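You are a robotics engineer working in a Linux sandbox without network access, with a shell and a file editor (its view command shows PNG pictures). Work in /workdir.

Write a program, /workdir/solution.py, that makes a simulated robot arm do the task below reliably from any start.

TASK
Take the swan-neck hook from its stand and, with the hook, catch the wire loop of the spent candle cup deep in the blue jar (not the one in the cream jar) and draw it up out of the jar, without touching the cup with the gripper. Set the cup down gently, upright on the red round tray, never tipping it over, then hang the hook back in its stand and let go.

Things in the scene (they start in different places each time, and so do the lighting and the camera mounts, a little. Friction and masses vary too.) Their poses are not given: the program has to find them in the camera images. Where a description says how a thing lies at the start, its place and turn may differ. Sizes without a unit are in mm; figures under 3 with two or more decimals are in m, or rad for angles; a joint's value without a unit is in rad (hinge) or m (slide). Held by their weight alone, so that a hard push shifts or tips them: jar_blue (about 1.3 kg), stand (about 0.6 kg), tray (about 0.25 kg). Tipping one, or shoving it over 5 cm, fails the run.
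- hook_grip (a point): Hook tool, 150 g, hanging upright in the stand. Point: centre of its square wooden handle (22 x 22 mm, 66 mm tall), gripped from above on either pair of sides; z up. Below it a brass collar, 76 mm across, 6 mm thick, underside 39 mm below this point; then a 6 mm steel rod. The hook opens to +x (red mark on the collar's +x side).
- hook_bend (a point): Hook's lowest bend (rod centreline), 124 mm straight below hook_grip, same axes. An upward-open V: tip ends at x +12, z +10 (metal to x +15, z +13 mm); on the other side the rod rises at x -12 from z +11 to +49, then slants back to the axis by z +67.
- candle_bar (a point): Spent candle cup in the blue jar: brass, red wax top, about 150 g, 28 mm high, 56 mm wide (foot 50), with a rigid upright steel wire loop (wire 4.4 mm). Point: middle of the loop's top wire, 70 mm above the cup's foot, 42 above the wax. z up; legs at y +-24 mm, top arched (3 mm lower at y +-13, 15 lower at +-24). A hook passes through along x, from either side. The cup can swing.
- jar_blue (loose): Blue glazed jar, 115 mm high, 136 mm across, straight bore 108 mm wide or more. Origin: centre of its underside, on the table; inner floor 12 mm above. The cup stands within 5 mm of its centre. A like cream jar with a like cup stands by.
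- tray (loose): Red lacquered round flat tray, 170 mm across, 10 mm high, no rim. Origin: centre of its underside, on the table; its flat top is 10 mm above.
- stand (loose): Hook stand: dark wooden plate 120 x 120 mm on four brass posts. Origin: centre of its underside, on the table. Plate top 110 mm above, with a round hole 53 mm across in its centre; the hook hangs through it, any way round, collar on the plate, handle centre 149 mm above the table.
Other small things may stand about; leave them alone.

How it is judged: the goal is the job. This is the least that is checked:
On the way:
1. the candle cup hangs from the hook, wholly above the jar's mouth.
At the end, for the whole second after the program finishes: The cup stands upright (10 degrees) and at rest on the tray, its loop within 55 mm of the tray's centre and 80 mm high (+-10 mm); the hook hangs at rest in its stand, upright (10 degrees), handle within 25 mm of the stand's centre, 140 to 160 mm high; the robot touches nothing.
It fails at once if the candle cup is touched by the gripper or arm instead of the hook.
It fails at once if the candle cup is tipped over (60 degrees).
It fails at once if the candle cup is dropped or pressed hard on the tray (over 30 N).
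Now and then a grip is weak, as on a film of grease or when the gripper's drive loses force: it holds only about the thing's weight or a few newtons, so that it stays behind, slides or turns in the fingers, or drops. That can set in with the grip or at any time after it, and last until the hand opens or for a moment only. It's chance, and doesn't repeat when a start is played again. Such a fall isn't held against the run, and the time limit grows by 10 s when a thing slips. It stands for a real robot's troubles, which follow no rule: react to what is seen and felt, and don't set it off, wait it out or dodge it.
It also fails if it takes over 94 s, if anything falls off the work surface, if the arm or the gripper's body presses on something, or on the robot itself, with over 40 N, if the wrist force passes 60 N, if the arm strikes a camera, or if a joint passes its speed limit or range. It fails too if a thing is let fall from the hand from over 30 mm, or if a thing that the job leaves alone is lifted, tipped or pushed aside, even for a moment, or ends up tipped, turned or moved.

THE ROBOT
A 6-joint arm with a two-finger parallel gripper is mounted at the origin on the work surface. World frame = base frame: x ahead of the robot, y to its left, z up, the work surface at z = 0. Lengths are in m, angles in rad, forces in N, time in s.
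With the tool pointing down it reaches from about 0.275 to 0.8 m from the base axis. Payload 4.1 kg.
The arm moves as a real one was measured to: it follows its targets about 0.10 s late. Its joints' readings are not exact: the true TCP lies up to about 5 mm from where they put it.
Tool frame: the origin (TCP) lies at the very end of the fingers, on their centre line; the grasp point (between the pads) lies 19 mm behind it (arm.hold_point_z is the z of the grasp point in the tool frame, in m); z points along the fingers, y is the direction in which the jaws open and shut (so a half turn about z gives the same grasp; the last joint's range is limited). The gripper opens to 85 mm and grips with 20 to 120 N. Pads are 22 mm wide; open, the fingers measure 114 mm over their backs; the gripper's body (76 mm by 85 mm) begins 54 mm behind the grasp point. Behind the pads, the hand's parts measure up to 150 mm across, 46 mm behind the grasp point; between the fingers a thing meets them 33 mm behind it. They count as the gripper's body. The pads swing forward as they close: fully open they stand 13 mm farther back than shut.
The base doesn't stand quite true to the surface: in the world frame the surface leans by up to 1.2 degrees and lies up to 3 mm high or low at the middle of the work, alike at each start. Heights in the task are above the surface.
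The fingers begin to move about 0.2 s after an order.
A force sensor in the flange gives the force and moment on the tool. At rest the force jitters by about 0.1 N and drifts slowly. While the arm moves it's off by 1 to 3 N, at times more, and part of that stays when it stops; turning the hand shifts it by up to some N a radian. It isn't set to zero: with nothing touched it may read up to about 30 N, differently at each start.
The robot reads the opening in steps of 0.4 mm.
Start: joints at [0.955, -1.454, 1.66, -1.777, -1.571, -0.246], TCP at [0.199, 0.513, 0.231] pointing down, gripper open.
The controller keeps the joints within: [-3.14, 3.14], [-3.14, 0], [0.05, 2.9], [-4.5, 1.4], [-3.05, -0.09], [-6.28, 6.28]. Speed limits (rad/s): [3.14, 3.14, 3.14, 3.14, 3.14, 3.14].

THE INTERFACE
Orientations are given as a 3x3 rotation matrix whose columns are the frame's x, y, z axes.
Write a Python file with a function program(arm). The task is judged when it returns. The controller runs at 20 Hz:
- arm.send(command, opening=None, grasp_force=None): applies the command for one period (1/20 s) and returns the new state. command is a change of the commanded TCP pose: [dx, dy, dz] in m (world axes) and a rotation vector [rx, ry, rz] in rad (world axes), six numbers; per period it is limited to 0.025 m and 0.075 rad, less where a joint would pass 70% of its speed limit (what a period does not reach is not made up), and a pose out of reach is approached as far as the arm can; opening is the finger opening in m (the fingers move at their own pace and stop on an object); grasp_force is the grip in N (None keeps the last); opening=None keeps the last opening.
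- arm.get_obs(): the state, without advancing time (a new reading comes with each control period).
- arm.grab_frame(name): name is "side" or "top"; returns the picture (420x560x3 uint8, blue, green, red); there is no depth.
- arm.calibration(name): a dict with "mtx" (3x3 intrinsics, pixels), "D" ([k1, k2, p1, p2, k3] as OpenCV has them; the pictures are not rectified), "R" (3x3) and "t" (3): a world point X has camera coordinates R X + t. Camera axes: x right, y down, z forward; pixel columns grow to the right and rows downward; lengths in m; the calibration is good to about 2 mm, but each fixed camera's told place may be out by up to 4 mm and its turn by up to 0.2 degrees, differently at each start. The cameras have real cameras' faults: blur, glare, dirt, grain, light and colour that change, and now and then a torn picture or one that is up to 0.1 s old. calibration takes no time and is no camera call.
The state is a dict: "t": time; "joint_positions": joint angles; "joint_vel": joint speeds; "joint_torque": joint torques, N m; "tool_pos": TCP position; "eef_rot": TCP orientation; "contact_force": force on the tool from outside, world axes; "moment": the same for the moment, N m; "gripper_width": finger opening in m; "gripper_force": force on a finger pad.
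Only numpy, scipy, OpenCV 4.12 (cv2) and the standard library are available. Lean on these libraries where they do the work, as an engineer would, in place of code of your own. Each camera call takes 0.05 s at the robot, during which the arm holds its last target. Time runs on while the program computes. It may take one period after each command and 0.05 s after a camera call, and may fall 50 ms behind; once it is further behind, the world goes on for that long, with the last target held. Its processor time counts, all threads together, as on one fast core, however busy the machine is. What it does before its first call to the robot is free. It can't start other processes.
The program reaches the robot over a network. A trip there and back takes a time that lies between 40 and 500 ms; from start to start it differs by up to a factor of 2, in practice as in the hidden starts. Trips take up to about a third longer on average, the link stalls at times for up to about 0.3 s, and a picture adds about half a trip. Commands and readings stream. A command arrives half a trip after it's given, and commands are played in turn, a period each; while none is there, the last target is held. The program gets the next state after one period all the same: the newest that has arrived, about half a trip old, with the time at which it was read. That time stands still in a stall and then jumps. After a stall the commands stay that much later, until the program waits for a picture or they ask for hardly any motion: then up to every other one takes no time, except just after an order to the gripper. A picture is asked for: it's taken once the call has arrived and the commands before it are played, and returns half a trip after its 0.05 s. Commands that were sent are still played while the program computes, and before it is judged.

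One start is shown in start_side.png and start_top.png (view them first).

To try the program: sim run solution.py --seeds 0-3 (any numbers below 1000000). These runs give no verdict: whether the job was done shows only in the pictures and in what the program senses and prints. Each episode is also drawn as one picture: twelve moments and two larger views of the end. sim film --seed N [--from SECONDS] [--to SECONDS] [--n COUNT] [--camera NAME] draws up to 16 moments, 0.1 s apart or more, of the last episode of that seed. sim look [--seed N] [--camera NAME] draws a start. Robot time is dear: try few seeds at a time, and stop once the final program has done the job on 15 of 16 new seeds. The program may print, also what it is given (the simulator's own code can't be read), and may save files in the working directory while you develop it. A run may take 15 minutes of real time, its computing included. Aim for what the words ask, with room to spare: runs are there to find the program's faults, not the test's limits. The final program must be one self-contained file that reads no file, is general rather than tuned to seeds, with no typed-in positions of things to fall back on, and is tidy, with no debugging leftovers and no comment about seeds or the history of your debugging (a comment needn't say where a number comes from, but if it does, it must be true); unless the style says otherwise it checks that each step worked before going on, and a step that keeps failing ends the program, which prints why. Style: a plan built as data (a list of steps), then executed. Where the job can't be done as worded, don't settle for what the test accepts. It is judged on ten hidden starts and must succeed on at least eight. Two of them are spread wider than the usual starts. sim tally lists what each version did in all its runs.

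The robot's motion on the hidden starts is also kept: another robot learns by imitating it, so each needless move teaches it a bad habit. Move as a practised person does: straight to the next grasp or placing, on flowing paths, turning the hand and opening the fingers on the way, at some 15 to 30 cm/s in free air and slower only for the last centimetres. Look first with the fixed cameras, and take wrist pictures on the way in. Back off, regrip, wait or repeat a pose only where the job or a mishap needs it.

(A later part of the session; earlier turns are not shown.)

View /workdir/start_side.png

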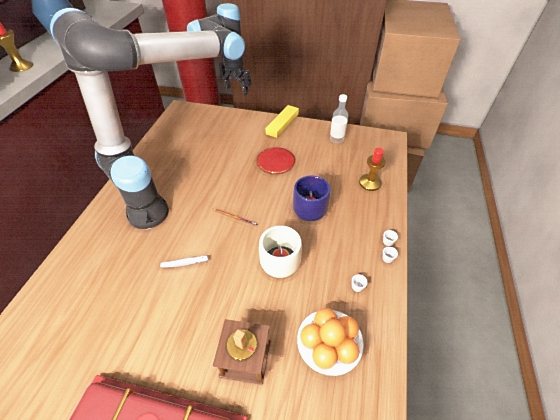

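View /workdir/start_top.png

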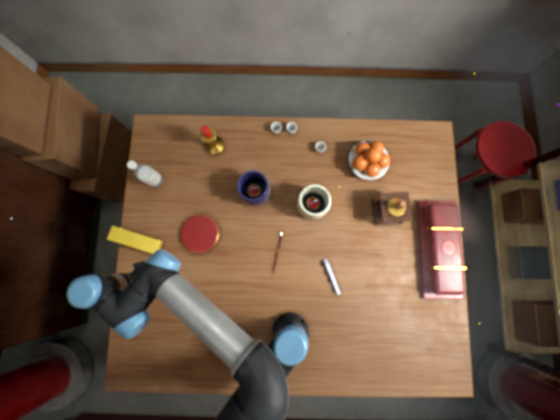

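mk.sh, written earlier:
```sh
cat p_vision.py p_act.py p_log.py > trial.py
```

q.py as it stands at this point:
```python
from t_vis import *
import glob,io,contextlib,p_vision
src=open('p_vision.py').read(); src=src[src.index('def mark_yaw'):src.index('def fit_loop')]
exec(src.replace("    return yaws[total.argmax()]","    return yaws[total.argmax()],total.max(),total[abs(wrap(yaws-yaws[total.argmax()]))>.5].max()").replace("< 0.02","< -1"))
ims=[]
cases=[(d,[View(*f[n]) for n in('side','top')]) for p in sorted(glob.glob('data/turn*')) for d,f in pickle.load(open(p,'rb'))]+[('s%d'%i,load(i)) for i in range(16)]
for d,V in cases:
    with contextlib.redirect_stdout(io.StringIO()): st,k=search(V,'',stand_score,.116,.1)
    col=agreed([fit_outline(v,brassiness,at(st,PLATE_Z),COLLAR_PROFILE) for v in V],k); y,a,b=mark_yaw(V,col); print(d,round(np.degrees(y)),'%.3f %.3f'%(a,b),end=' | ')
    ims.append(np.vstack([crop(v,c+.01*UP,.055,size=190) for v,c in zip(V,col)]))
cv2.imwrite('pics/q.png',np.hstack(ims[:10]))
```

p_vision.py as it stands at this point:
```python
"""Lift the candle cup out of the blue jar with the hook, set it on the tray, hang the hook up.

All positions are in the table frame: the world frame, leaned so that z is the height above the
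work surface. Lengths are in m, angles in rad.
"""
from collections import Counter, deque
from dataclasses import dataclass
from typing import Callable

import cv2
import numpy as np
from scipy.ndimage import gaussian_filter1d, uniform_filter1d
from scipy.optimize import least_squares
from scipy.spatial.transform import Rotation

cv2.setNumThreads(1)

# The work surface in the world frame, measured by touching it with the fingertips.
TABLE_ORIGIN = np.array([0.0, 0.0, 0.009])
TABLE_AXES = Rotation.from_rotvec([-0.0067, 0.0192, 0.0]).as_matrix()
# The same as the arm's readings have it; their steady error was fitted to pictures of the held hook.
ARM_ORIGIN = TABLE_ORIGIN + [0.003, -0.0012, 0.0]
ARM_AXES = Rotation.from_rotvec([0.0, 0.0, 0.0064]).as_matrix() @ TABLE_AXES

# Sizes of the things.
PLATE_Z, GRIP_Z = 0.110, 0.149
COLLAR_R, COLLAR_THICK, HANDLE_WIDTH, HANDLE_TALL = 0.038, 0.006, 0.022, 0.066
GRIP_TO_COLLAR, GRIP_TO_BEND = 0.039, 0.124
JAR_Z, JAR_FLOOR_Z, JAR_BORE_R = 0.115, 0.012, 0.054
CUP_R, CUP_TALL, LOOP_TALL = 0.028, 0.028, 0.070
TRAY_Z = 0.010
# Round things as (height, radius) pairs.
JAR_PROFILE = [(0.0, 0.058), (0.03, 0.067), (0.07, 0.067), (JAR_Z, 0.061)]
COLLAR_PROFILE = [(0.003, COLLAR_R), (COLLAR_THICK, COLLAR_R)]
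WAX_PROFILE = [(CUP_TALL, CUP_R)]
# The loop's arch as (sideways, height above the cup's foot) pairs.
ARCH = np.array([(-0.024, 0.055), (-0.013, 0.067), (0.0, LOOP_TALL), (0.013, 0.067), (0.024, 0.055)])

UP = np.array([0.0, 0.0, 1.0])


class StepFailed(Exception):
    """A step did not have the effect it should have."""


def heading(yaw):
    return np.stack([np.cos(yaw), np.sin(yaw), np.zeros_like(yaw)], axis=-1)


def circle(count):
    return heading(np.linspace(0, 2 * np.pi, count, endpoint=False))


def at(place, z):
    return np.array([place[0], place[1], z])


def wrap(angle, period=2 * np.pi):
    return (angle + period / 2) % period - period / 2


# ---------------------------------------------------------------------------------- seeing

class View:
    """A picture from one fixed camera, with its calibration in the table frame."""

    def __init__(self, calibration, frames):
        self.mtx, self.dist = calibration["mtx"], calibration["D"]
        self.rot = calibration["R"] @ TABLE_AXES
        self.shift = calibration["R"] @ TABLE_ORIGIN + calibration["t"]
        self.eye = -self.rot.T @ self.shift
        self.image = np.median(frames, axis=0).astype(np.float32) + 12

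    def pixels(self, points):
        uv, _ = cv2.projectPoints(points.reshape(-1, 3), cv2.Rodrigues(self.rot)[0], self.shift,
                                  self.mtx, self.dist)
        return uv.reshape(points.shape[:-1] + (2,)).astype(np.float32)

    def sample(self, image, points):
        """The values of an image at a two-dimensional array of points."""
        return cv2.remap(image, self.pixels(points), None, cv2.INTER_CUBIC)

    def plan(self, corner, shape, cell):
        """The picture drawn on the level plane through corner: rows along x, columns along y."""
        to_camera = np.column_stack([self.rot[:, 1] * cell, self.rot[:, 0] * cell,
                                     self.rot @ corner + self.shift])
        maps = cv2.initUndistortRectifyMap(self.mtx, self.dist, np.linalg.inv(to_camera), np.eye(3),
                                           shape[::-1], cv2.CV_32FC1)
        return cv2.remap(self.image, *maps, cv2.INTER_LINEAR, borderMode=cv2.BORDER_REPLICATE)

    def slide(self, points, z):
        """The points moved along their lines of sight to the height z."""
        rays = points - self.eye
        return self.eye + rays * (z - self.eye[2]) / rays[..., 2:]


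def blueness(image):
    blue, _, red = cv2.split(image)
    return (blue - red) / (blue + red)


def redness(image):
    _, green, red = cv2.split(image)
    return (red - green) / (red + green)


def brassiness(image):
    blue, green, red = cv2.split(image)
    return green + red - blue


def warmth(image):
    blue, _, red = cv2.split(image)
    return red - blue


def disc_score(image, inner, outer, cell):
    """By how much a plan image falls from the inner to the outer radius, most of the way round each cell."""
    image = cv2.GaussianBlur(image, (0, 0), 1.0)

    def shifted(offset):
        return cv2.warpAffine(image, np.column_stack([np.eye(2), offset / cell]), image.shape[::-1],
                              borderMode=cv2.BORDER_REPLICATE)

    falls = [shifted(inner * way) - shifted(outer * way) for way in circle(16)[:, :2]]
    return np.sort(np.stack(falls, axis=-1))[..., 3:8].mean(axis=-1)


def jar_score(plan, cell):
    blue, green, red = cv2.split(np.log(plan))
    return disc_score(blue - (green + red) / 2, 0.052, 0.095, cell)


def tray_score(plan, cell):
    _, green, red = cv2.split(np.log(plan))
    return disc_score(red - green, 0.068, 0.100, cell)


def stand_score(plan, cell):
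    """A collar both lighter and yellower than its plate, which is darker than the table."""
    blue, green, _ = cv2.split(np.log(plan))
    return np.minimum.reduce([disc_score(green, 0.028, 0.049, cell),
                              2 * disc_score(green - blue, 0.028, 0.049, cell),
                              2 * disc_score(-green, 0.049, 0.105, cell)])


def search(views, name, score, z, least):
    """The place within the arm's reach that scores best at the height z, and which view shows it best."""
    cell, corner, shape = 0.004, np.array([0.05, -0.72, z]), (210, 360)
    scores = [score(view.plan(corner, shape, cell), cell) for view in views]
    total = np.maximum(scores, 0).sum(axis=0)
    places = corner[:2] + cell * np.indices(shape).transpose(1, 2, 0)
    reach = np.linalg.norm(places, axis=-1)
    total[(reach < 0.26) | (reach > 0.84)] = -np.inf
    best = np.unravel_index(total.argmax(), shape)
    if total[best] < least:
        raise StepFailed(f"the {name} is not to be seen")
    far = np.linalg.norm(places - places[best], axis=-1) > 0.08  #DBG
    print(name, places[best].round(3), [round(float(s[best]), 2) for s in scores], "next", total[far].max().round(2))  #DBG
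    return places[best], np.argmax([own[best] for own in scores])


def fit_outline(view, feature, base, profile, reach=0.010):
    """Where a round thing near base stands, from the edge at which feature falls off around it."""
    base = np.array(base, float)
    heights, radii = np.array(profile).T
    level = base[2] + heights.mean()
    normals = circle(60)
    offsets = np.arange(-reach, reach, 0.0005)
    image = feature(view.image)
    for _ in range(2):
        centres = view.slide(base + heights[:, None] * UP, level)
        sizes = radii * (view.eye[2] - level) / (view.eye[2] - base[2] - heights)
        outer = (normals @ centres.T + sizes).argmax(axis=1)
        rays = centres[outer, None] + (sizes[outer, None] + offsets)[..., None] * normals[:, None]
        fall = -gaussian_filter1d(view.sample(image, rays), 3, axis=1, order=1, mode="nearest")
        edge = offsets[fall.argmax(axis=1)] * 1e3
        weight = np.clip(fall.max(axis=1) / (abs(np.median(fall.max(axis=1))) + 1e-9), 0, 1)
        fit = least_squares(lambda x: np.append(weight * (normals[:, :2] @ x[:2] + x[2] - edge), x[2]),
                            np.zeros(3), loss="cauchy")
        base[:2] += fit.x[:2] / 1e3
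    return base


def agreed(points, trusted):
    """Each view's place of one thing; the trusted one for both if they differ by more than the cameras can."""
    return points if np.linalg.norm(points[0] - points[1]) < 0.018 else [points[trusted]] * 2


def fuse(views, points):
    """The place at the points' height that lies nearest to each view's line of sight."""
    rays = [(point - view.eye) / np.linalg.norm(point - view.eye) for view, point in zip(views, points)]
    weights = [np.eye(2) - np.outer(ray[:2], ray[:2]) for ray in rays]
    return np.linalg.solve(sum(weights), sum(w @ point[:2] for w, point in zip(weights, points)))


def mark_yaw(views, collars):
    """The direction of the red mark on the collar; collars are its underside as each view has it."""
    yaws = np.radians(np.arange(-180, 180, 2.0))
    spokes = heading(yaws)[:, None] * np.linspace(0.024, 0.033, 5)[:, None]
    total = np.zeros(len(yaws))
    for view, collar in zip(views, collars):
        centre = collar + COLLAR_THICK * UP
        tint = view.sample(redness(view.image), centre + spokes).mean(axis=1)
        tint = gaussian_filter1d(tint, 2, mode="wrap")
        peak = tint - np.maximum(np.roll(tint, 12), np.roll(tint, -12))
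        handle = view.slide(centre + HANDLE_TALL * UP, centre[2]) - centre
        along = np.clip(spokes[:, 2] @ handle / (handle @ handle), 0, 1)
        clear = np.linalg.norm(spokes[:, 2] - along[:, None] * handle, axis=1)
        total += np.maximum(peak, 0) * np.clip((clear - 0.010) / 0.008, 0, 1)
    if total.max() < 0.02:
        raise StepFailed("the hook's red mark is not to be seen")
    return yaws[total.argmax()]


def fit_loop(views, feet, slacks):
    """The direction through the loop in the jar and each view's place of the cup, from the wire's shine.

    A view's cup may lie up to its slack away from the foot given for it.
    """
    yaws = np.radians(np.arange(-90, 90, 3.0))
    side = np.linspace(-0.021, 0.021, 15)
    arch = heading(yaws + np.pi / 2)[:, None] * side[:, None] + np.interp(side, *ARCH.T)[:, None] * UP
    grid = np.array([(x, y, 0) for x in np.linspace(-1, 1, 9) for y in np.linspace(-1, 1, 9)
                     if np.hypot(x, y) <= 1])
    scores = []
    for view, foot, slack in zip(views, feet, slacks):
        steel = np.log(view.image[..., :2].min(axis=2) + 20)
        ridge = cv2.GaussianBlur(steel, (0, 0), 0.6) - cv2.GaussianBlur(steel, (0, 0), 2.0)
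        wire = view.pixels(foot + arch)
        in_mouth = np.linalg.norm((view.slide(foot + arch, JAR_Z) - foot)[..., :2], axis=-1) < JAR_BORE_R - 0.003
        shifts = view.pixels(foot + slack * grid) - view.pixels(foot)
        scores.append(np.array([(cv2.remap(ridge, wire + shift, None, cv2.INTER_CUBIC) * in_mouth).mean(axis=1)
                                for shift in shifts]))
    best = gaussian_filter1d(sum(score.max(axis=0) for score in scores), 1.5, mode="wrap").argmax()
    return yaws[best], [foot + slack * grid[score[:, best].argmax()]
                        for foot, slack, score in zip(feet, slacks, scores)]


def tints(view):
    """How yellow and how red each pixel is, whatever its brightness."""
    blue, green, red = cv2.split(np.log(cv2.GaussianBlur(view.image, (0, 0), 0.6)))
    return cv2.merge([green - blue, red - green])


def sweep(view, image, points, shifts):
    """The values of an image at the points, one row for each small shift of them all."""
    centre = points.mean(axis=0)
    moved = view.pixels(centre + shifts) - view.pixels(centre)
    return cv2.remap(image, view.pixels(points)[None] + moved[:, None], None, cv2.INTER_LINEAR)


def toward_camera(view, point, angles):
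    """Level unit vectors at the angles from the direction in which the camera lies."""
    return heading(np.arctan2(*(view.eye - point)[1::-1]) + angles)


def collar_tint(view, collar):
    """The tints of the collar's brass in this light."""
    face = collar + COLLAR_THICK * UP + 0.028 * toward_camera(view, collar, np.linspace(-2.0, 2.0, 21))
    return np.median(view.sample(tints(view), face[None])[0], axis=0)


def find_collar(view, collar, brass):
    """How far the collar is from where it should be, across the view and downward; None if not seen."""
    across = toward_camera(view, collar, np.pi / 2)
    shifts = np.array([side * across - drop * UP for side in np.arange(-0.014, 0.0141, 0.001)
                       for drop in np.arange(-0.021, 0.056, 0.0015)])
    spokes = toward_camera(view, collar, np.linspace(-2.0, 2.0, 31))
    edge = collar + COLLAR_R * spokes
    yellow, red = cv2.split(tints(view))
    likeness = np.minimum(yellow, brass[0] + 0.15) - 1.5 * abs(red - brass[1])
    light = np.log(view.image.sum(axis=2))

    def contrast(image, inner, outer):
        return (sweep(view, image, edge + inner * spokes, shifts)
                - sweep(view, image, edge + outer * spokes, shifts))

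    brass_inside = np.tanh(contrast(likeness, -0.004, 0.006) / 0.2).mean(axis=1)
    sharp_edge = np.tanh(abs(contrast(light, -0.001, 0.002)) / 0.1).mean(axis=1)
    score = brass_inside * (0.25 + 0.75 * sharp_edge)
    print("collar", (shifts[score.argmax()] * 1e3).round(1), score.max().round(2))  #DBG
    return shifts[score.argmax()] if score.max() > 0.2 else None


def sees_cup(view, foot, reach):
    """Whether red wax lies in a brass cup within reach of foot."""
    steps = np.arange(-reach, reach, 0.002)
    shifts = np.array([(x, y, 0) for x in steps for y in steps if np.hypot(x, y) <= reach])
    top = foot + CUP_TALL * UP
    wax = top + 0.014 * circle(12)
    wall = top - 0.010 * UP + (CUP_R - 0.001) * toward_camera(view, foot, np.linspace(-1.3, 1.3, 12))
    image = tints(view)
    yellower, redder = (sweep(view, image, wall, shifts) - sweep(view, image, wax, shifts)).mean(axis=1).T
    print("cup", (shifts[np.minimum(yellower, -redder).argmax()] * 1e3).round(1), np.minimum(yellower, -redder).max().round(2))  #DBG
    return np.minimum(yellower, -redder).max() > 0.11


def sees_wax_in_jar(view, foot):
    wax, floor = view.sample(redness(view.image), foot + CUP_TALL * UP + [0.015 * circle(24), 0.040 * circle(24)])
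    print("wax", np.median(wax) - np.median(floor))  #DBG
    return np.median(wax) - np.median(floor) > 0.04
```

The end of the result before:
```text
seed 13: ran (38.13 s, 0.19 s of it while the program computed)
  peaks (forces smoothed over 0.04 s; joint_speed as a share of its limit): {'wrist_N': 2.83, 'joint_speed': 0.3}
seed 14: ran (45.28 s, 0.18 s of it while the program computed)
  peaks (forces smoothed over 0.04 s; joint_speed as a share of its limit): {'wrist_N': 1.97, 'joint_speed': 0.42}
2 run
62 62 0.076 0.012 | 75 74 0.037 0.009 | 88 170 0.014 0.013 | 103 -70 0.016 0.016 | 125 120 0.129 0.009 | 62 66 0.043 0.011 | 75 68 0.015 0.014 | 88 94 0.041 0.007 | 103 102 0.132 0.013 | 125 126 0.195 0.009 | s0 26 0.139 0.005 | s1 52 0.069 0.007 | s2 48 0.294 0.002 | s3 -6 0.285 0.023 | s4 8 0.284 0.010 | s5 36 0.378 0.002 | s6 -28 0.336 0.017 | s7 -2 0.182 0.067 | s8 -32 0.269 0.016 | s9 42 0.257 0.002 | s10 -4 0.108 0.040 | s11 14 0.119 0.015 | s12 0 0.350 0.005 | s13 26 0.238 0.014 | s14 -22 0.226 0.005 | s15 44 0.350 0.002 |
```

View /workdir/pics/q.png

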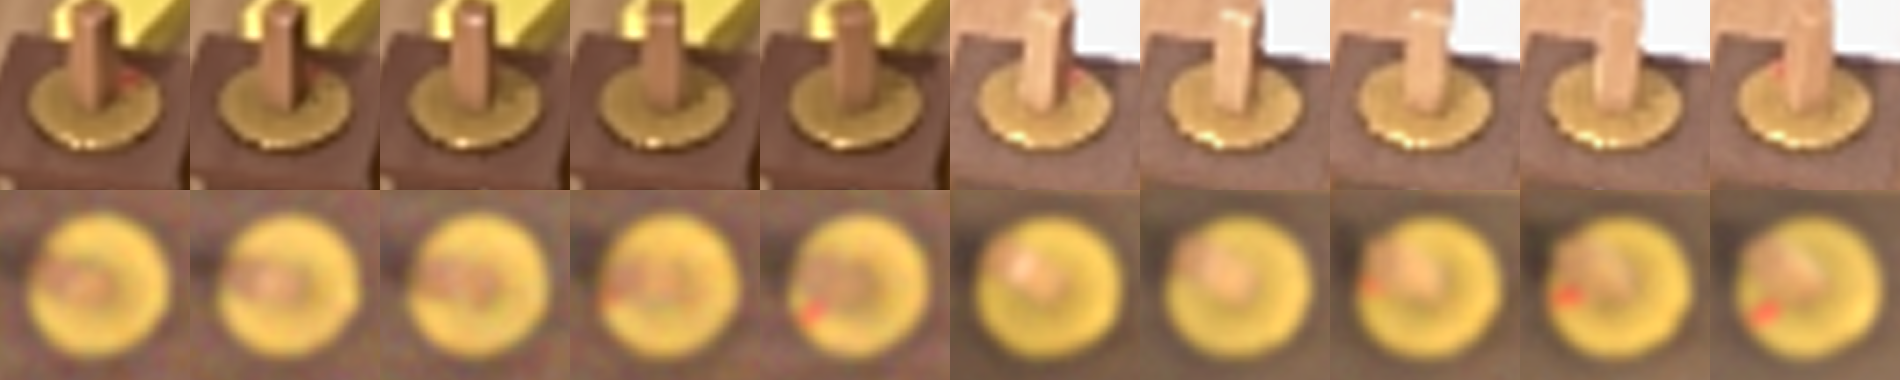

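```bash
cd /workdir; python3 - <<'E'
def rep(s,a,b):
    assert s.count(a)==1,(s.count(a),a); return s.replace(a,b)
s=open('p_vision.py').read()
s=rep(s,'''    total = np.zeros(len(yaws))
    for view, collar in''','''    total, shown = np.zeros((2, len(yaws)))
    for view, collar in''')
s=rep(s,'''/ 0.008, 0, 1)
    if total.max() < 0.02:
        raise StepFailed("the hook's red mark is not to be seen")
    return yaws[total.argmax()]
''','''/ 0.008, 0, 1)
        shown = np.maximum(shown, clear)
    if total.max() > 0.025:
        return yaws[total.argmax()]
    if shown.min() < 0.016:
        return yaws[shown.argmin()]     # seen nowhere else, the mark is where the handle hides it
    raise StepFailed("the hook's red mark is not to be seen")
''')
open('p_vision.py','w').write(s)
E
python3 - <<'E'
import re
s=open('/workdir/q.py').read()
s=re.sub(r"src=open.*\nexec.*\n","",s).replace("y,a,b=mark_yaw(V,col)","y=mark_yaw(V,col);a=b=0").replace("'%.3f %.3f'%(a,b),","")
exec(s)
E
echo 'cat p_vision.py p_act.py | grep -v "#DBG" > solution.py' >> mk.sh; sh mk.sh; cat solution.py; awk 'length>115' solution.py
```

```text
62 62 | 75 74 | 88 90 | 103 90 | 125 120 | 62 66 | 75 76 | 88 94 | 103 102 | 125 126 | s0 26 | s1 52 | s2 48 | s3 -6 | s4 8 | s5 36 | s6 -28 | s7 -2 | s8 -32 | s9 42 | s10 -4 | s11 14 | s12 0 | s13 26 | s14 -22 | s15 44 | """Lift the candle cup out of the blue jar with the hook, set it on the tray, hang the hook up.

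All positions are in the table frame: the world frame, leaned so that z is the height above the
work surface. Lengths are in m, angles in rad.
"""
from collections import Counter, deque
from dataclasses import dataclass
from typing import Callable

import cv2
import numpy as np
from scipy.ndimage import gaussian_filter1d, uniform_filter1d
from scipy.optimize import least_squares
from scipy.spatial.transform import Rotation

cv2.setNumThreads(1)

# The work surface in the world frame, measured by touching it with the fingertips.
TABLE_ORIGIN = np.array([0.0, 0.0, 0.009])
TABLE_AXES = Rotation.from_rotvec([-0.0067, 0.0192, 0.0]).as_matrix()
# The same as the arm's readings have it; their steady error was fitted to pictures of the held hook.
ARM_ORIGIN = TABLE_ORIGIN + [0.003, -0.0012, 0.0]
ARM_AXES = Rotation.from_rotvec([0.0, 0.0, 0.0064]).as_matrix() @ TABLE_AXES

# Sizes of the things.
PLATE_Z, GRIP_Z = 0.110, 0.149
COLLAR_R, COLLAR_THICK, HANDLE_WIDTH, HANDLE_TALL = 0.038, 0.006, 0.022, 0.066
GRIP_TO_COLLAR, GRIP_TO_BEND = 0.039, 0.124
JAR_Z, JAR_FLOOR_Z, JAR_BORE_R = 0.115, 0.012, 0.054
CUP_R, CUP_TALL, LOOP_TALL = 0.028, 0.028, 0.070
TRAY_Z = 0.010
# Round things as (height, radius) pairs.
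JAR_PROFILE = [(0.0, 0.058), (0.03, 0.067), (0.07, 0.067), (JAR_Z, 0.061)]
COLLAR_PROFILE = [(0.003, COLLAR_R), (COLLAR_THICK, COLLAR_R)]
WAX_PROFILE = [(CUP_TALL, CUP_R)]
# The loop's arch as (sideways, height above the cup's foot) pairs.
ARCH = np.array([(-0.024, 0.055), (-0.013, 0.067), (0.0, LOOP_TALL), (0.013, 0.067), (0.024, 0.055)])

UP = np.array([0.0, 0.0, 1.0])


class StepFailed(Exception):
    """A step did not have the effect it should have."""


def heading(yaw):
    return np.stack([np.cos(yaw), np.sin(yaw), np.zeros_like(yaw)], axis=-1)


def circle(count):
    return heading(np.linspace(0, 2 * np.pi, count, endpoint=False))


def at(place, z):
    return np.array([place[0], place[1], z])


def wrap(angle, period=2 * np.pi):
    return (angle + period / 2) % period - period / 2


# ---------------------------------------------------------------------------------- seeing

class View:
    """A picture from one fixed camera, with its calibration in the table frame."""

    def __init__(self, calibration, frames):
        self.mtx, self.dist = calibration["mtx"], calibration["D"]
        self.rot = calibration["R"] @ TABLE_AXES
        self.shift = calibration["R"] @ TABLE_ORIGIN + calibration["t"]
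        self.eye = -self.rot.T @ self.shift
        self.image = np.median(frames, axis=0).astype(np.float32) + 12

    def pixels(self, points):
        uv, _ = cv2.projectPoints(points.reshape(-1, 3), cv2.Rodrigues(self.rot)[0], self.shift,
                                  self.mtx, self.dist)
        return uv.reshape(points.shape[:-1] + (2,)).astype(np.float32)

    def sample(self, image, points):
        """The values of an image at a two-dimensional array of points."""
        return cv2.remap(image, self.pixels(points), None, cv2.INTER_CUBIC)

    def plan(self, corner, shape, cell):
        """The picture drawn on the level plane through corner: rows along x, columns along y."""
        to_camera = np.column_stack([self.rot[:, 1] * cell, self.rot[:, 0] * cell,
                                     self.rot @ corner + self.shift])
        maps = cv2.initUndistortRectifyMap(self.mtx, self.dist, np.linalg.inv(to_camera), np.eye(3),
                                           shape[::-1], cv2.CV_32FC1)
        return cv2.remap(self.image, *maps, cv2.INTER_LINEAR, borderMode=cv2.BORDER_REPLICATE)

    def slide(self, points, z):
        """The points moved along their lines of sight to the height z."""
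        rays = points - self.eye
        return self.eye + rays * (z - self.eye[2]) / rays[..., 2:]


def blueness(image):
    blue, _, red = cv2.split(image)
    return (blue - red) / (blue + red)


def redness(image):
    _, green, red = cv2.split(image)
    return (red - green) / (red + green)


def brassiness(image):
    blue, green, red = cv2.split(image)
    return green + red - blue


def warmth(image):
    blue, _, red = cv2.split(image)
    return red - blue


def disc_score(image, inner, outer, cell):
    """By how much a plan image falls from the inner to the outer radius, most of the way round each cell."""
    image = cv2.GaussianBlur(image, (0, 0), 1.0)

    def shifted(offset):
        return cv2.warpAffine(image, np.column_stack([np.eye(2), offset / cell]), image.shape[::-1],
                              borderMode=cv2.BORDER_REPLICATE)

    falls = [shifted(inner * way) - shifted(outer * way) for way in circle(16)[:, :2]]
    return np.sort(np.stack(falls, axis=-1))[..., 3:8].mean(axis=-1)


def jar_score(plan, cell):
    blue, green, red = cv2.split(np.log(plan))
    return disc_score(blue - (green + red) / 2, 0.052, 0.095, cell)


def tray_score(plan, cell):
    _, green, red = cv2.split(np.log(plan))
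    return disc_score(red - green, 0.068, 0.100, cell)


def stand_score(plan, cell):
    """A collar both lighter and yellower than its plate, which is darker than the table."""
    blue, green, _ = cv2.split(np.log(plan))
    return np.minimum.reduce([disc_score(green, 0.028, 0.049, cell),
                              2 * disc_score(green - blue, 0.028, 0.049, cell),
                              2 * disc_score(-green, 0.049, 0.105, cell)])


def search(views, name, score, z, least):
    """The place within the arm's reach that scores best at the height z, and which view shows it best."""
    cell, corner, shape = 0.004, np.array([0.05, -0.72, z]), (210, 360)
    scores = [score(view.plan(corner, shape, cell), cell) for view in views]
    total = np.maximum(scores, 0).sum(axis=0)
    places = corner[:2] + cell * np.indices(shape).transpose(1, 2, 0)
    reach = np.linalg.norm(places, axis=-1)
    total[(reach < 0.26) | (reach > 0.84)] = -np.inf
    best = np.unravel_index(total.argmax(), shape)
    if total[best] < least:
        raise StepFailed(f"the {name} is not to be seen")
    return places[best], np.argmax([own[best] for own in scores])


def fit_outline(view, feature, base, profile, reach=0.010):
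    """Where a round thing near base stands, from the edge at which feature falls off around it."""
    base = np.array(base, float)
    heights, radii = np.array(profile).T
    level = base[2] + heights.mean()
    normals = circle(60)
    offsets = np.arange(-reach, reach, 0.0005)
    image = feature(view.image)
    for _ in range(2):
        centres = view.slide(base + heights[:, None] * UP, level)
        sizes = radii * (view.eye[2] - level) / (view.eye[2] - base[2] - heights)
        outer = (normals @ centres.T + sizes).argmax(axis=1)
        rays = centres[outer, None] + (sizes[outer, None] + offsets)[..., None] * normals[:, None]
        fall = -gaussian_filter1d(view.sample(image, rays), 3, axis=1, order=1, mode="nearest")
        edge = offsets[fall.argmax(axis=1)] * 1e3
        weight = np.clip(fall.max(axis=1) / (abs(np.median(fall.max(axis=1))) + 1e-9), 0, 1)
        fit = least_squares(lambda x: np.append(weight * (normals[:, :2] @ x[:2] + x[2] - edge), x[2]),
                            np.zeros(3), loss="cauchy")
        base[:2] += fit.x[:2] / 1e3
    return base


def agreed(points, trusted):
    """Each view's place of one thing; the trusted one for both if they differ by more than the cameras can."""
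    return points if np.linalg.norm(points[0] - points[1]) < 0.018 else [points[trusted]] * 2


def fuse(views, points):
    """The place at the points' height that lies nearest to each view's line of sight."""
    rays = [(point - view.eye) / np.linalg.norm(point - view.eye) for view, point in zip(views, points)]
    weights = [np.eye(2) - np.outer(ray[:2], ray[:2]) for ray in rays]
    return np.linalg.solve(sum(weights), sum(w @ point[:2] for w, point in zip(weights, points)))


def mark_yaw(views, collars):
    """The direction of the red mark on the collar; collars are its underside as each view has it."""
    yaws = np.radians(np.arange(-180, 180, 2.0))
    spokes = heading(yaws)[:, None] * np.linspace(0.024, 0.033, 5)[:, None]
    total, shown = np.zeros((2, len(yaws)))
    for view, collar in zip(views, collars):
        centre = collar + COLLAR_THICK * UP
        tint = view.sample(redness(view.image), centre + spokes).mean(axis=1)
        tint = gaussian_filter1d(tint, 2, mode="wrap")
        peak = tint - np.maximum(np.roll(tint, 12), np.roll(tint, -12))
        handle = view.slide(centre + HANDLE_TALL * UP, centre[2]) - centre
        along = np.clip(spokes[:, 2] @ handle / (handle @ handle), 0, 1)
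        clear = np.linalg.norm(spokes[:, 2] - along[:, None] * handle, axis=1)
        total += np.maximum(peak, 0) * np.clip((clear - 0.010) / 0.008, 0, 1)
        shown = np.maximum(shown, clear)
    if total.max() > 0.025:
        return yaws[total.argmax()]
    if shown.min() < 0.016:
        return yaws[shown.argmin()]     # seen nowhere else, the mark is where the handle hides it
    raise StepFailed("the hook's red mark is not to be seen")


def fit_loop(views, feet, slacks):
    """The direction through the loop in the jar and each view's place of the cup, from the wire's shine.

    A view's cup may lie up to its slack away from the foot given for it.
    """
    yaws = np.radians(np.arange(-90, 90, 3.0))
    side = np.linspace(-0.021, 0.021, 15)
    arch = heading(yaws + np.pi / 2)[:, None] * side[:, None] + np.interp(side, *ARCH.T)[:, None] * UP
    grid = np.array([(x, y, 0) for x in np.linspace(-1, 1, 9) for y in np.linspace(-1, 1, 9)
                     if np.hypot(x, y) <= 1])
    scores = []
    for view, foot, slack in zip(views, feet, slacks):
        steel = np.log(view.image[..., :2].min(axis=2) + 20)
        ridge = cv2.GaussianBlur(steel, (0, 0), 0.6) - cv2.GaussianBlur(steel, (0, 0), 2.0)
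        wire = view.pixels(foot + arch)
        in_mouth = np.linalg.norm((view.slide(foot + arch, JAR_Z) - foot)[..., :2], axis=-1) < JAR_BORE_R - 0.003
        shifts = view.pixels(foot + slack * grid) - view.pixels(foot)
        scores.append(np.array([(cv2.remap(ridge, wire + shift, None, cv2.INTER_CUBIC) * in_mouth).mean(axis=1)
                                for shift in shifts]))
    best = gaussian_filter1d(sum(score.max(axis=0) for score in scores), 1.5, mode="wrap").argmax()
    return yaws[best], [foot + slack * grid[score[:, best].argmax()]
                        for foot, slack, score in zip(feet, slacks, scores)]


def tints(view):
    """How yellow and how red each pixel is, whatever its brightness."""
    blue, green, red = cv2.split(np.log(cv2.GaussianBlur(view.image, (0, 0), 0.6)))
    return cv2.merge([green - blue, red - green])


def sweep(view, image, points, shifts):
    """The values of an image at the points, one row for each small shift of them all."""
    centre = points.mean(axis=0)
    moved = view.pixels(centre + shifts) - view.pixels(centre)
    return cv2.remap(image, view.pixels(points)[None] + moved[:, None], None, cv2.INTER_LINEAR)


def toward_camera(view, point, angles):
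    """Level unit vectors at the angles from the direction in which the camera lies."""
    return heading(np.arctan2(*(view.eye - point)[1::-1]) + angles)


def collar_tint(view, collar):
    """The tints of the collar's brass in this light."""
    face = collar + COLLAR_THICK * UP + 0.028 * toward_camera(view, collar, np.linspace(-2.0, 2.0, 21))
    return np.median(view.sample(tints(view), face[None])[0], axis=0)


def find_collar(view, collar, brass):
    """How far the collar is from where it should be, across the view and downward; None if not seen."""
    across = toward_camera(view, collar, np.pi / 2)
    shifts = np.array([side * across - drop * UP for side in np.arange(-0.014, 0.0141, 0.001)
                       for drop in np.arange(-0.021, 0.056, 0.0015)])
    spokes = toward_camera(view, collar, np.linspace(-2.0, 2.0, 31))
    edge = collar + COLLAR_R * spokes
    yellow, red = cv2.split(tints(view))
    likeness = np.minimum(yellow, brass[0] + 0.15) - 1.5 * abs(red - brass[1])
    light = np.log(view.image.sum(axis=2))

    def contrast(image, inner, outer):
        return (sweep(view, image, edge + inner * spokes, shifts)
                - sweep(view, image, edge + outer * spokes, shifts))

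    brass_inside = np.tanh(contrast(likeness, -0.004, 0.006) / 0.2).mean(axis=1)
    sharp_edge = np.tanh(abs(contrast(light, -0.001, 0.002)) / 0.1).mean(axis=1)
    score = brass_inside * (0.25 + 0.75 * sharp_edge)
    return shifts[score.argmax()] if score.max() > 0.2 else None


def sees_cup(view, foot, reach):
    """Whether red wax lies in a brass cup within reach of foot."""
    steps = np.arange(-reach, reach, 0.002)
    shifts = np.array([(x, y, 0) for x in steps for y in steps if np.hypot(x, y) <= reach])
    top = foot + CUP_TALL * UP
    wax = top + 0.014 * circle(12)
    wall = top - 0.010 * UP + (CUP_R - 0.001) * toward_camera(view, foot, np.linspace(-1.3, 1.3, 12))
    image = tints(view)
    yellower, redder = (sweep(view, image, wall, shifts) - sweep(view, image, wax, shifts)).mean(axis=1).T
    return np.minimum(yellower, -redder).max() > 0.11


def sees_wax_in_jar(view, foot):
    wax, floor = view.sample(redness(view.image), foot + CUP_TALL * UP + [0.015 * circle(24), 0.040 * circle(24)])
    return np.median(wax) - np.median(floor) > 0.04


# ---------------------------------------------------------------------------------- moving

PERIOD = 0.05
FAST, LADEN, BRISK, STEADY, CAREFUL, GENTLE = 0.28, 0.25, 0.17, 0.13, 0.06, 0.04    # m/s
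TURN_RATE = 1.0     # rad/s
GRIP_FORCE, HARD_GRIP_FORCE, BUMP_FORCE = 30.0, 120.0, 9.0      # N
OPENING = 0.060
# Paths are averaged over the period of the hanging cup, which rounds their corners and keeps it from swinging.
BLEND = np.convolve(np.ones(10), np.ones(3)) / 30


class Bump(StepFailed):
    """The hand or the hook ran into something."""


class Hand:
    """Streams blended straight moves to the arm, feeling for bumps and watching the grip.

    A pose is the grasp point followed by the hand's yaw, pitch and roll from pointing down.
    One move flows into the next; rest() ends the motion.
    """

    def __init__(self, arm):
        self.arm = arm
        self.state = arm.get_obs()
        self.sent = self.measured()
        self.path = deque([self.sent] * len(BLEND), maxlen=len(BLEND))
        self.forces = deque([self.state["contact_force"]], maxlen=20)
        self.opening, self.grip_force = None, GRIP_FORCE
        self.holding = False
        self.needs_firm_grip = False
        self.faltered = False       # the present grip has been weak at some time
        self.pad_forces = []        # since the hook was last looked at
< truncated lines 336-462 >
...camera) for _ in range(count)])


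# ---------------------------------------------------------------------------------- the job

GRASP_HIGH = 0.005        # the grasp point's height above the handle's centre
CLEAR_Z = 0.250           # the empty hand's height over everything on its way
TRAVEL_Z = 0.170          # the bend's height over the jars and the stand
CARRY_Z = 0.215           # the same with the cup hanging from it
SEAT_Z = GRIP_Z - GRIP_TO_BEND    # the same when the hook hangs in its stand
THREAD_Z = 0.044          # the bend's height above the cup's foot when it passes through the loop
HANG_Z = 0.063            # the same when the cup hangs from it
STAND_OFF = 0.028         # the bend's distance from the loop when the hook is beside it
SLIDE_SEEN = 0.014        # the least slide of the handle that the camera alone can be sure of

IN_JAR, THREADED, ON_HOOK, ON_TRAY = "in the jar", "threaded", "on the hook", "on the tray"


class Job:
    """What is known of the scene, and the actions on it."""

    def __init__(self, arm):
        self.hand = Hand(arm)
        self.lookout = self.hand.goal[:2].copy()        # from here the arm hides nothing
        # Found by the cameras.
        self.stand = self.cup = self.tray = None        # places
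        self.hook_yaw = self.loop_yaw = None
        self.hook_error = self.cup_error = None         # the side camera's place less the fused one
        self.brass = None
        # Settled on the way.
        self.grip_yaw = None        # the hand's yaw at the stand
        self.through = None         # the direction in which the hook passes through the loop
        self.aim = None             # the hand's place when the bend is under the loop
        self.beside = None          # while the hook is in the loop: the place to draw it back to
        self.slide = 0.0            # how far the handle has slid down in the fingers
        # Progress.
        self.cup_is = IN_JAR
        self.scene_known = False
        self.hook_out = False       # taken from its stand and not yet back in it
        self.grip_spoiled = False
        self.mishap = False

    def wants_cup(self):
        return self.cup_is == IN_JAR

    def is_over(self, place):
        return np.linalg.norm(self.hand.goal[:2] - place) < 0.005

    def bend_at(self, place, z):
        """The grasp point that puts the hook's bend at the place and the height z."""
        return at(place, z + GRIP_TO_BEND + GRASP_HIGH + self.slide)

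    def lower(self, place, z, speed):
        """Bring the bend down to the height z, unless it is lower already."""
        if self.hand.goal[2] > self.bend_at(place, z)[2]:
            self.hand.move(self.bend_at(place, z), speed)

    def lift(self, place, z, speed):
        """Bring the bend up to the height z, unless it is higher already."""
        if self.hand.goal[2] < self.bend_at(place, z)[2]:
            self.hand.move(self.bend_at(place, z), speed)

    def held_collar(self):
        """Where the side camera should see the collar if the handle has not slid."""
        return self.hand.sent[:3] - (GRIP_TO_COLLAR + GRASP_HIGH) * UP + self.hook_error

    def look_at_hook(self):
        """Measure the handle's slide; return the side view and the collar's shift in it, or None."""
        hand = self.hand
        for count in (1, 3):
            view = hand.look("side", count)
            shift = find_collar(view, self.held_collar(), self.brass)
            if shift is not None and (hand.faltered or -shift[2] < self.slide + SLIDE_SEEN):
                break
        if shift is not None:
            self.slide = max(-shift[2], 0.0) if hand.faltered or -shift[2] > SLIDE_SEEN else 0.0
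        elif hand.faltered:
            self.slide = max(self.slide, SLIDE_SEEN / 2)
        hand.pad_forces.clear()
        return view, shift

    def sees_cup_on_hook(self, view):
        foot = self.held_collar() - (GRIP_TO_BEND - GRIP_TO_COLLAR + self.slide + HANG_Z) * UP
        return sees_cup(view, foot, 0.02) or sees_cup(self.hand.look("side", 3), foot, 0.02)

    def seated_collar(self, view):
        """Where the side view has the collar lying on the stand's plate; None if it is not there."""
        seat = at(self.stand, PLATE_Z) + self.hook_error
        shift = find_collar(view, seat, self.brass)
        if shift is None:
            return None
        collar = fit_outline(view, brassiness, view.slide(seat + shift, PLATE_Z), COLLAR_PROFILE)
        return collar if np.linalg.norm(collar - seat) < 0.022 else None

    def find_hook(self, views):
        stand, clearer = search(views, "hook in its stand", stand_score, PLATE_Z + COLLAR_THICK, 0.15)
        collars = agreed([fit_outline(view, brassiness, at(stand, PLATE_Z), COLLAR_PROFILE)
                          for view in views], clearer)
        self.stand, self.hook_yaw = fuse(views, collars), mark_yaw(views, collars)
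        self.hook_error = collars[0] - at(self.stand, PLATE_Z)
        self.brass = collar_tint(views[0], collars[0])

    def find_loop(self, views):
        """The top camera sees the whole cup; the side camera sees the jar and the top of the loop."""
        side, top = views
        jar, _ = search(views, "blue jar", jar_score, JAR_Z, 0.4)
        feet = [at(fit_outline(side, blueness, at(jar, 0.0), JAR_PROFILE, 0.014), JAR_FLOOR_Z),
                fit_outline(top, warmth, at(jar, JAR_FLOOR_Z), WAX_PROFILE, 0.014)]
        if not sees_wax_in_jar(top, feet[1]):
            raise StepFailed("there is no cup to be seen in the blue jar")
        self.loop_yaw, feet = fit_loop(views, agreed(feet, 1), [0.006, 0.001])
        self.cup = fuse(views, feet)
        self.cup_error = feet[0] - at(self.cup, JAR_FLOOR_Z)

    # The actions of the plan.

    def survey(self):
        hand = self.hand
        if not self.is_over(self.lookout):
            hand.move(at(hand.goal, max(hand.goal[2], CLEAR_Z)), BRISK)
            hand.travel(at(self.lookout, hand.goal[2]), FAST, hand.goal[3])
        views = [hand.look(camera, 3) for camera in ("side", "top")]
        self.tray, _ = search(views, "tray", tray_score, TRAY_Z, 0.15)
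        if not hand.holding:
            self.find_hook(views)
        self.find_loop(views)
        self.scene_known = True

    def take_hook(self):
        hand = self.hand
        self.grip_yaw = hand.goal[3] + wrap(self.hook_yaw - hand.goal[3], np.pi)
        hand.opening = OPENING
        if not self.is_over(self.stand):
            hand.travel(at(self.stand, CLEAR_Z), FAST, self.grip_yaw)
        if hand.goal[2] > GRIP_Z + 0.025:
            hand.move(at(self.stand, GRIP_Z + 0.025), BRISK, self.grip_yaw)
        hand.move(at(self.stand, GRIP_Z + GRASP_HIGH), CAREFUL, self.grip_yaw)
        try:
            hand.grip()
        except StepFailed:
            self.scene_known = False
            raise
        self.hook_out, self.grip_spoiled, self.slide = True, False, 0.0

    def bring_hook_to_jar(self):
        hand = self.hand
        turn = wrap(self.loop_yaw - self.hook_yaw, np.pi)
        self.through = heading(self.hook_yaw + turn)[:2]
        beside = self.cup - STAND_OFF * self.through
        self.lift(hand.goal, TRAVEL_Z - 0.01, BRISK)
        hand.travel(self.bend_at(beside, TRAVEL_Z), FAST, self.grip_yaw + turn)
        self.lower(beside, JAR_Z + 0.025, BRISK)
        view, shift = self.look_at_hook()
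        if self.slide > SLIDE_SEEN:
            self.grip_spoiled = True
            raise StepFailed(f"the handle slid {self.slide * 1e3:.0f} mm in the fingers")
        self.aim = self.cup
        if shift is not None:
            self.aim = self.cup - self.misalignment(view, shift)

    def misalignment(self, view, shift):
        """How far the hook is off the loop, as the side camera has both, so that its own error drops out."""
        collar = self.held_collar()
        seen = view.slide(collar + shift, collar[2] - self.slide)
        miss = (seen - collar + self.hook_error - self.cup_error)[:2]
        along, across = toward_camera(view, collar, np.array([0.0, np.pi / 2]))[:, :2]
        # Along the line of sight the picture is less sure, so only part of the miss is believed.
        return np.clip(miss @ across, -0.009, 0.009) * across + np.clip(0.6 * miss @ along, -0.008, 0.008) * along

    def thread_loop(self):
        z = JAR_FLOOR_Z + THREAD_Z
        beside = self.aim - STAND_OFF * self.through
        self.lower(beside, JAR_Z, STEADY)
        self.lower(beside, z + 0.02, STEADY)
        self.lower(beside, z, CAREFUL)
        self.beside = beside
        self.hand.move(self.bend_at(self.aim + 0.003 * self.through, z), 0.05)
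        self.beside, self.cup_is = None, THREADED

    def lift_cup(self):
        self.lift(self.aim, JAR_FLOOR_Z + HANG_Z + 0.01, CAREFUL)
        self.lift(self.aim, CARRY_Z, BRISK)
        view, _ = self.look_at_hook()
        if not self.sees_cup_on_hook(view):
            self.cup_is, self.scene_known = IN_JAR, False
            raise StepFailed("the cup did not come up with the hook")
        self.cup_is = ON_HOOK

    def set_cup_down(self):
        hand, landing = self.hand, TRAY_Z + HANG_Z
        if not self.is_over(self.tray):
            hand.travel(self.bend_at(self.tray, CARRY_Z), LADEN, hand.goal[3])
        self.lower(self.tray, landing + 0.055, BRISK)
        if hand.unsteady:
            self.look_at_hook()
        self.lower(self.tray, landing + 0.02, BRISK)
        self.lower(self.tray, landing - 0.005, GENTLE)
        laden = hand.weight()
        try:
            self.lower(self.tray, TRAY_Z + THREAD_Z, GENTLE)
        except Bump:
            # The bend has met the wax, which tells how low it hangs.
            self.slide += hand.sent[2] - self.bend_at(self.tray, TRAY_Z + CUP_TALL + 0.005)[2]
            self.lift(self.tray, TRAY_Z + THREAD_Z, GENTLE)
        self.cup_is, self.beside = ON_TRAY, self.tray - (STAND_OFF + 0.01) * self.through
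        hand.move(self.bend_at(self.beside, TRAY_Z + THREAD_Z), CAREFUL)
        self.beside = None
        self.lift(hand.goal, TRAVEL_Z, BRISK)
        if hand.faltered or laden - hand.weight() < 0.2:
            view = hand.look("side")
            if not sees_cup(view, at(self.tray, TRAY_Z), 0.03) and self.sees_cup_on_hook(view):
                self.cup_is = ON_HOOK
                raise StepFailed("the cup is still on the hook")

    def hang_hook(self):
        hand = self.hand
        if not self.is_over(self.stand):
            hand.travel(self.bend_at(self.stand, TRAVEL_Z), FAST, self.grip_yaw)
        for z in (PLATE_Z + 0.045, SEAT_Z + 0.045):
            self.lower(self.stand, z, STEADY)
            if hand.unsteady:
                self.look_at_hook()
        # The arm is too stiff to feel for the plate, so the collar is let go just above it.
        gap = 0.010 if hand.faltered or self.slide > 0 else 0.004
        self.lower(self.stand, SEAT_Z + gap + 0.015, STEADY)
        try:
            self.lower(self.stand, SEAT_Z + gap, GENTLE)
            hand.rest()
        except Bump:
            print("The collar met the plate early; letting go there.")
        hand.release()
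        self.hook_out = False

    def inspect(self):
        hand = self.hand
        hand.move(at(hand.goal, CLEAR_Z), BRISK)
        for count in (1, 3):
            side, top = hand.look("side", count), hand.look("top", count)
            hung = self.seated_collar(side) is not None
            served = any(sees_cup(view, at(self.tray, TRAY_Z), 0.035) for view in (top, side))
            if hung and served:
                return
        if not hung:
            raise StepFailed("the hook is not to be seen in its stand")
        self.cup_is, self.scene_known = IN_JAR, False
        raise StepFailed("the cup is not to be seen on the tray")

    def take_note(self, trouble):
        """What a failed step means for the rest of the job."""
        self.mishap = True
        if self.hand.holding and (self.hand.weak or self.is_over(self.stand)):
            self.grip_spoiled = True
        if isinstance(trouble, Bump) and self.wants_cup():
            self.scene_known = False

    def get_clear(self):
        """After a mishap: out of the loop and up into free air."""
        hand = self.hand
        if not hand.holding:
            hand.release()
            hand.move(at(hand.goal, max(hand.goal[2], CLEAR_Z)), BRISK)
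        elif not (self.wants_cup() and self.is_over(self.stand)):
            if self.beside is not None:
                hand.move(at(self.beside, hand.goal[2]), CAREFUL)
            self.lift(hand.goal, CARRY_Z if self.cup_is in (THREADED, ON_HOOK) else TRAVEL_Z, BRISK)
        self.beside, self.mishap = None, False

    def find_lost_hook(self):
        view = self.hand.look("side", 3)
        collar = self.seated_collar(view)
        if collar is None:
            raise StepFailed("it is not in its stand, the only place I can pick it up from")
        self.hook_yaw, self.hook_out = mark_yaw([view], [collar]), False


# ---------------------------------------------------------------------------------- the plan

@dataclass(frozen=True)
class Step:
    name: str
    action: Callable
    needed: Callable
    firm_grip: bool = False     # a weak grip breaks this step off


PLAN = [
    Step("get clear", Job.get_clear, lambda job: job.mishap),
    Step("find the lost hook", Job.find_lost_hook, lambda job: job.hook_out and not job.hand.holding),
    Step("put the hook back for a new grip", Job.hang_hook,
         lambda job: job.hook_out and job.grip_spoiled and job.wants_cup()),
    Step("look over the table", Job.survey, lambda job: not job.scene_known),
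    Step("take the hook", Job.take_hook, lambda job: job.wants_cup() and not job.hook_out),
    Step("bring the hook to the jar", Job.bring_hook_to_jar, Job.wants_cup, firm_grip=True),
    Step("thread the loop", Job.thread_loop, Job.wants_cup, firm_grip=True),
    Step("lift the cup out", Job.lift_cup, lambda job: job.cup_is == THREADED),
    Step("set the cup on the tray", Job.set_cup_down, lambda job: job.cup_is == ON_HOOK),
    Step("hang the hook up", Job.hang_hook, lambda job: job.hook_out),
    Step("confirm the result", Job.inspect, lambda job: True),
]
TRIES = 4


def program(arm):
    """Run the steps that are needed, in order; after a failed one, go through the plan again."""
    job, failures = Job(arm), Counter()
    while True:
        try:
            for step in PLAN:
                if step.needed(job):
                    job.hand.needs_firm_grip = step.firm_grip
                    step.action(job)
        except StepFailed as trouble:
            print(f"Could not {step.name}: {trouble}.")
            failures[step.name] += 1
            if failures[step.name] == TRIES:
                print(f"Giving up after {TRIES} tries.")
                return
            job.take_note(trouble)
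        else:
            print("The cup stands on the tray and the hook hangs in its stand.")
            return
```

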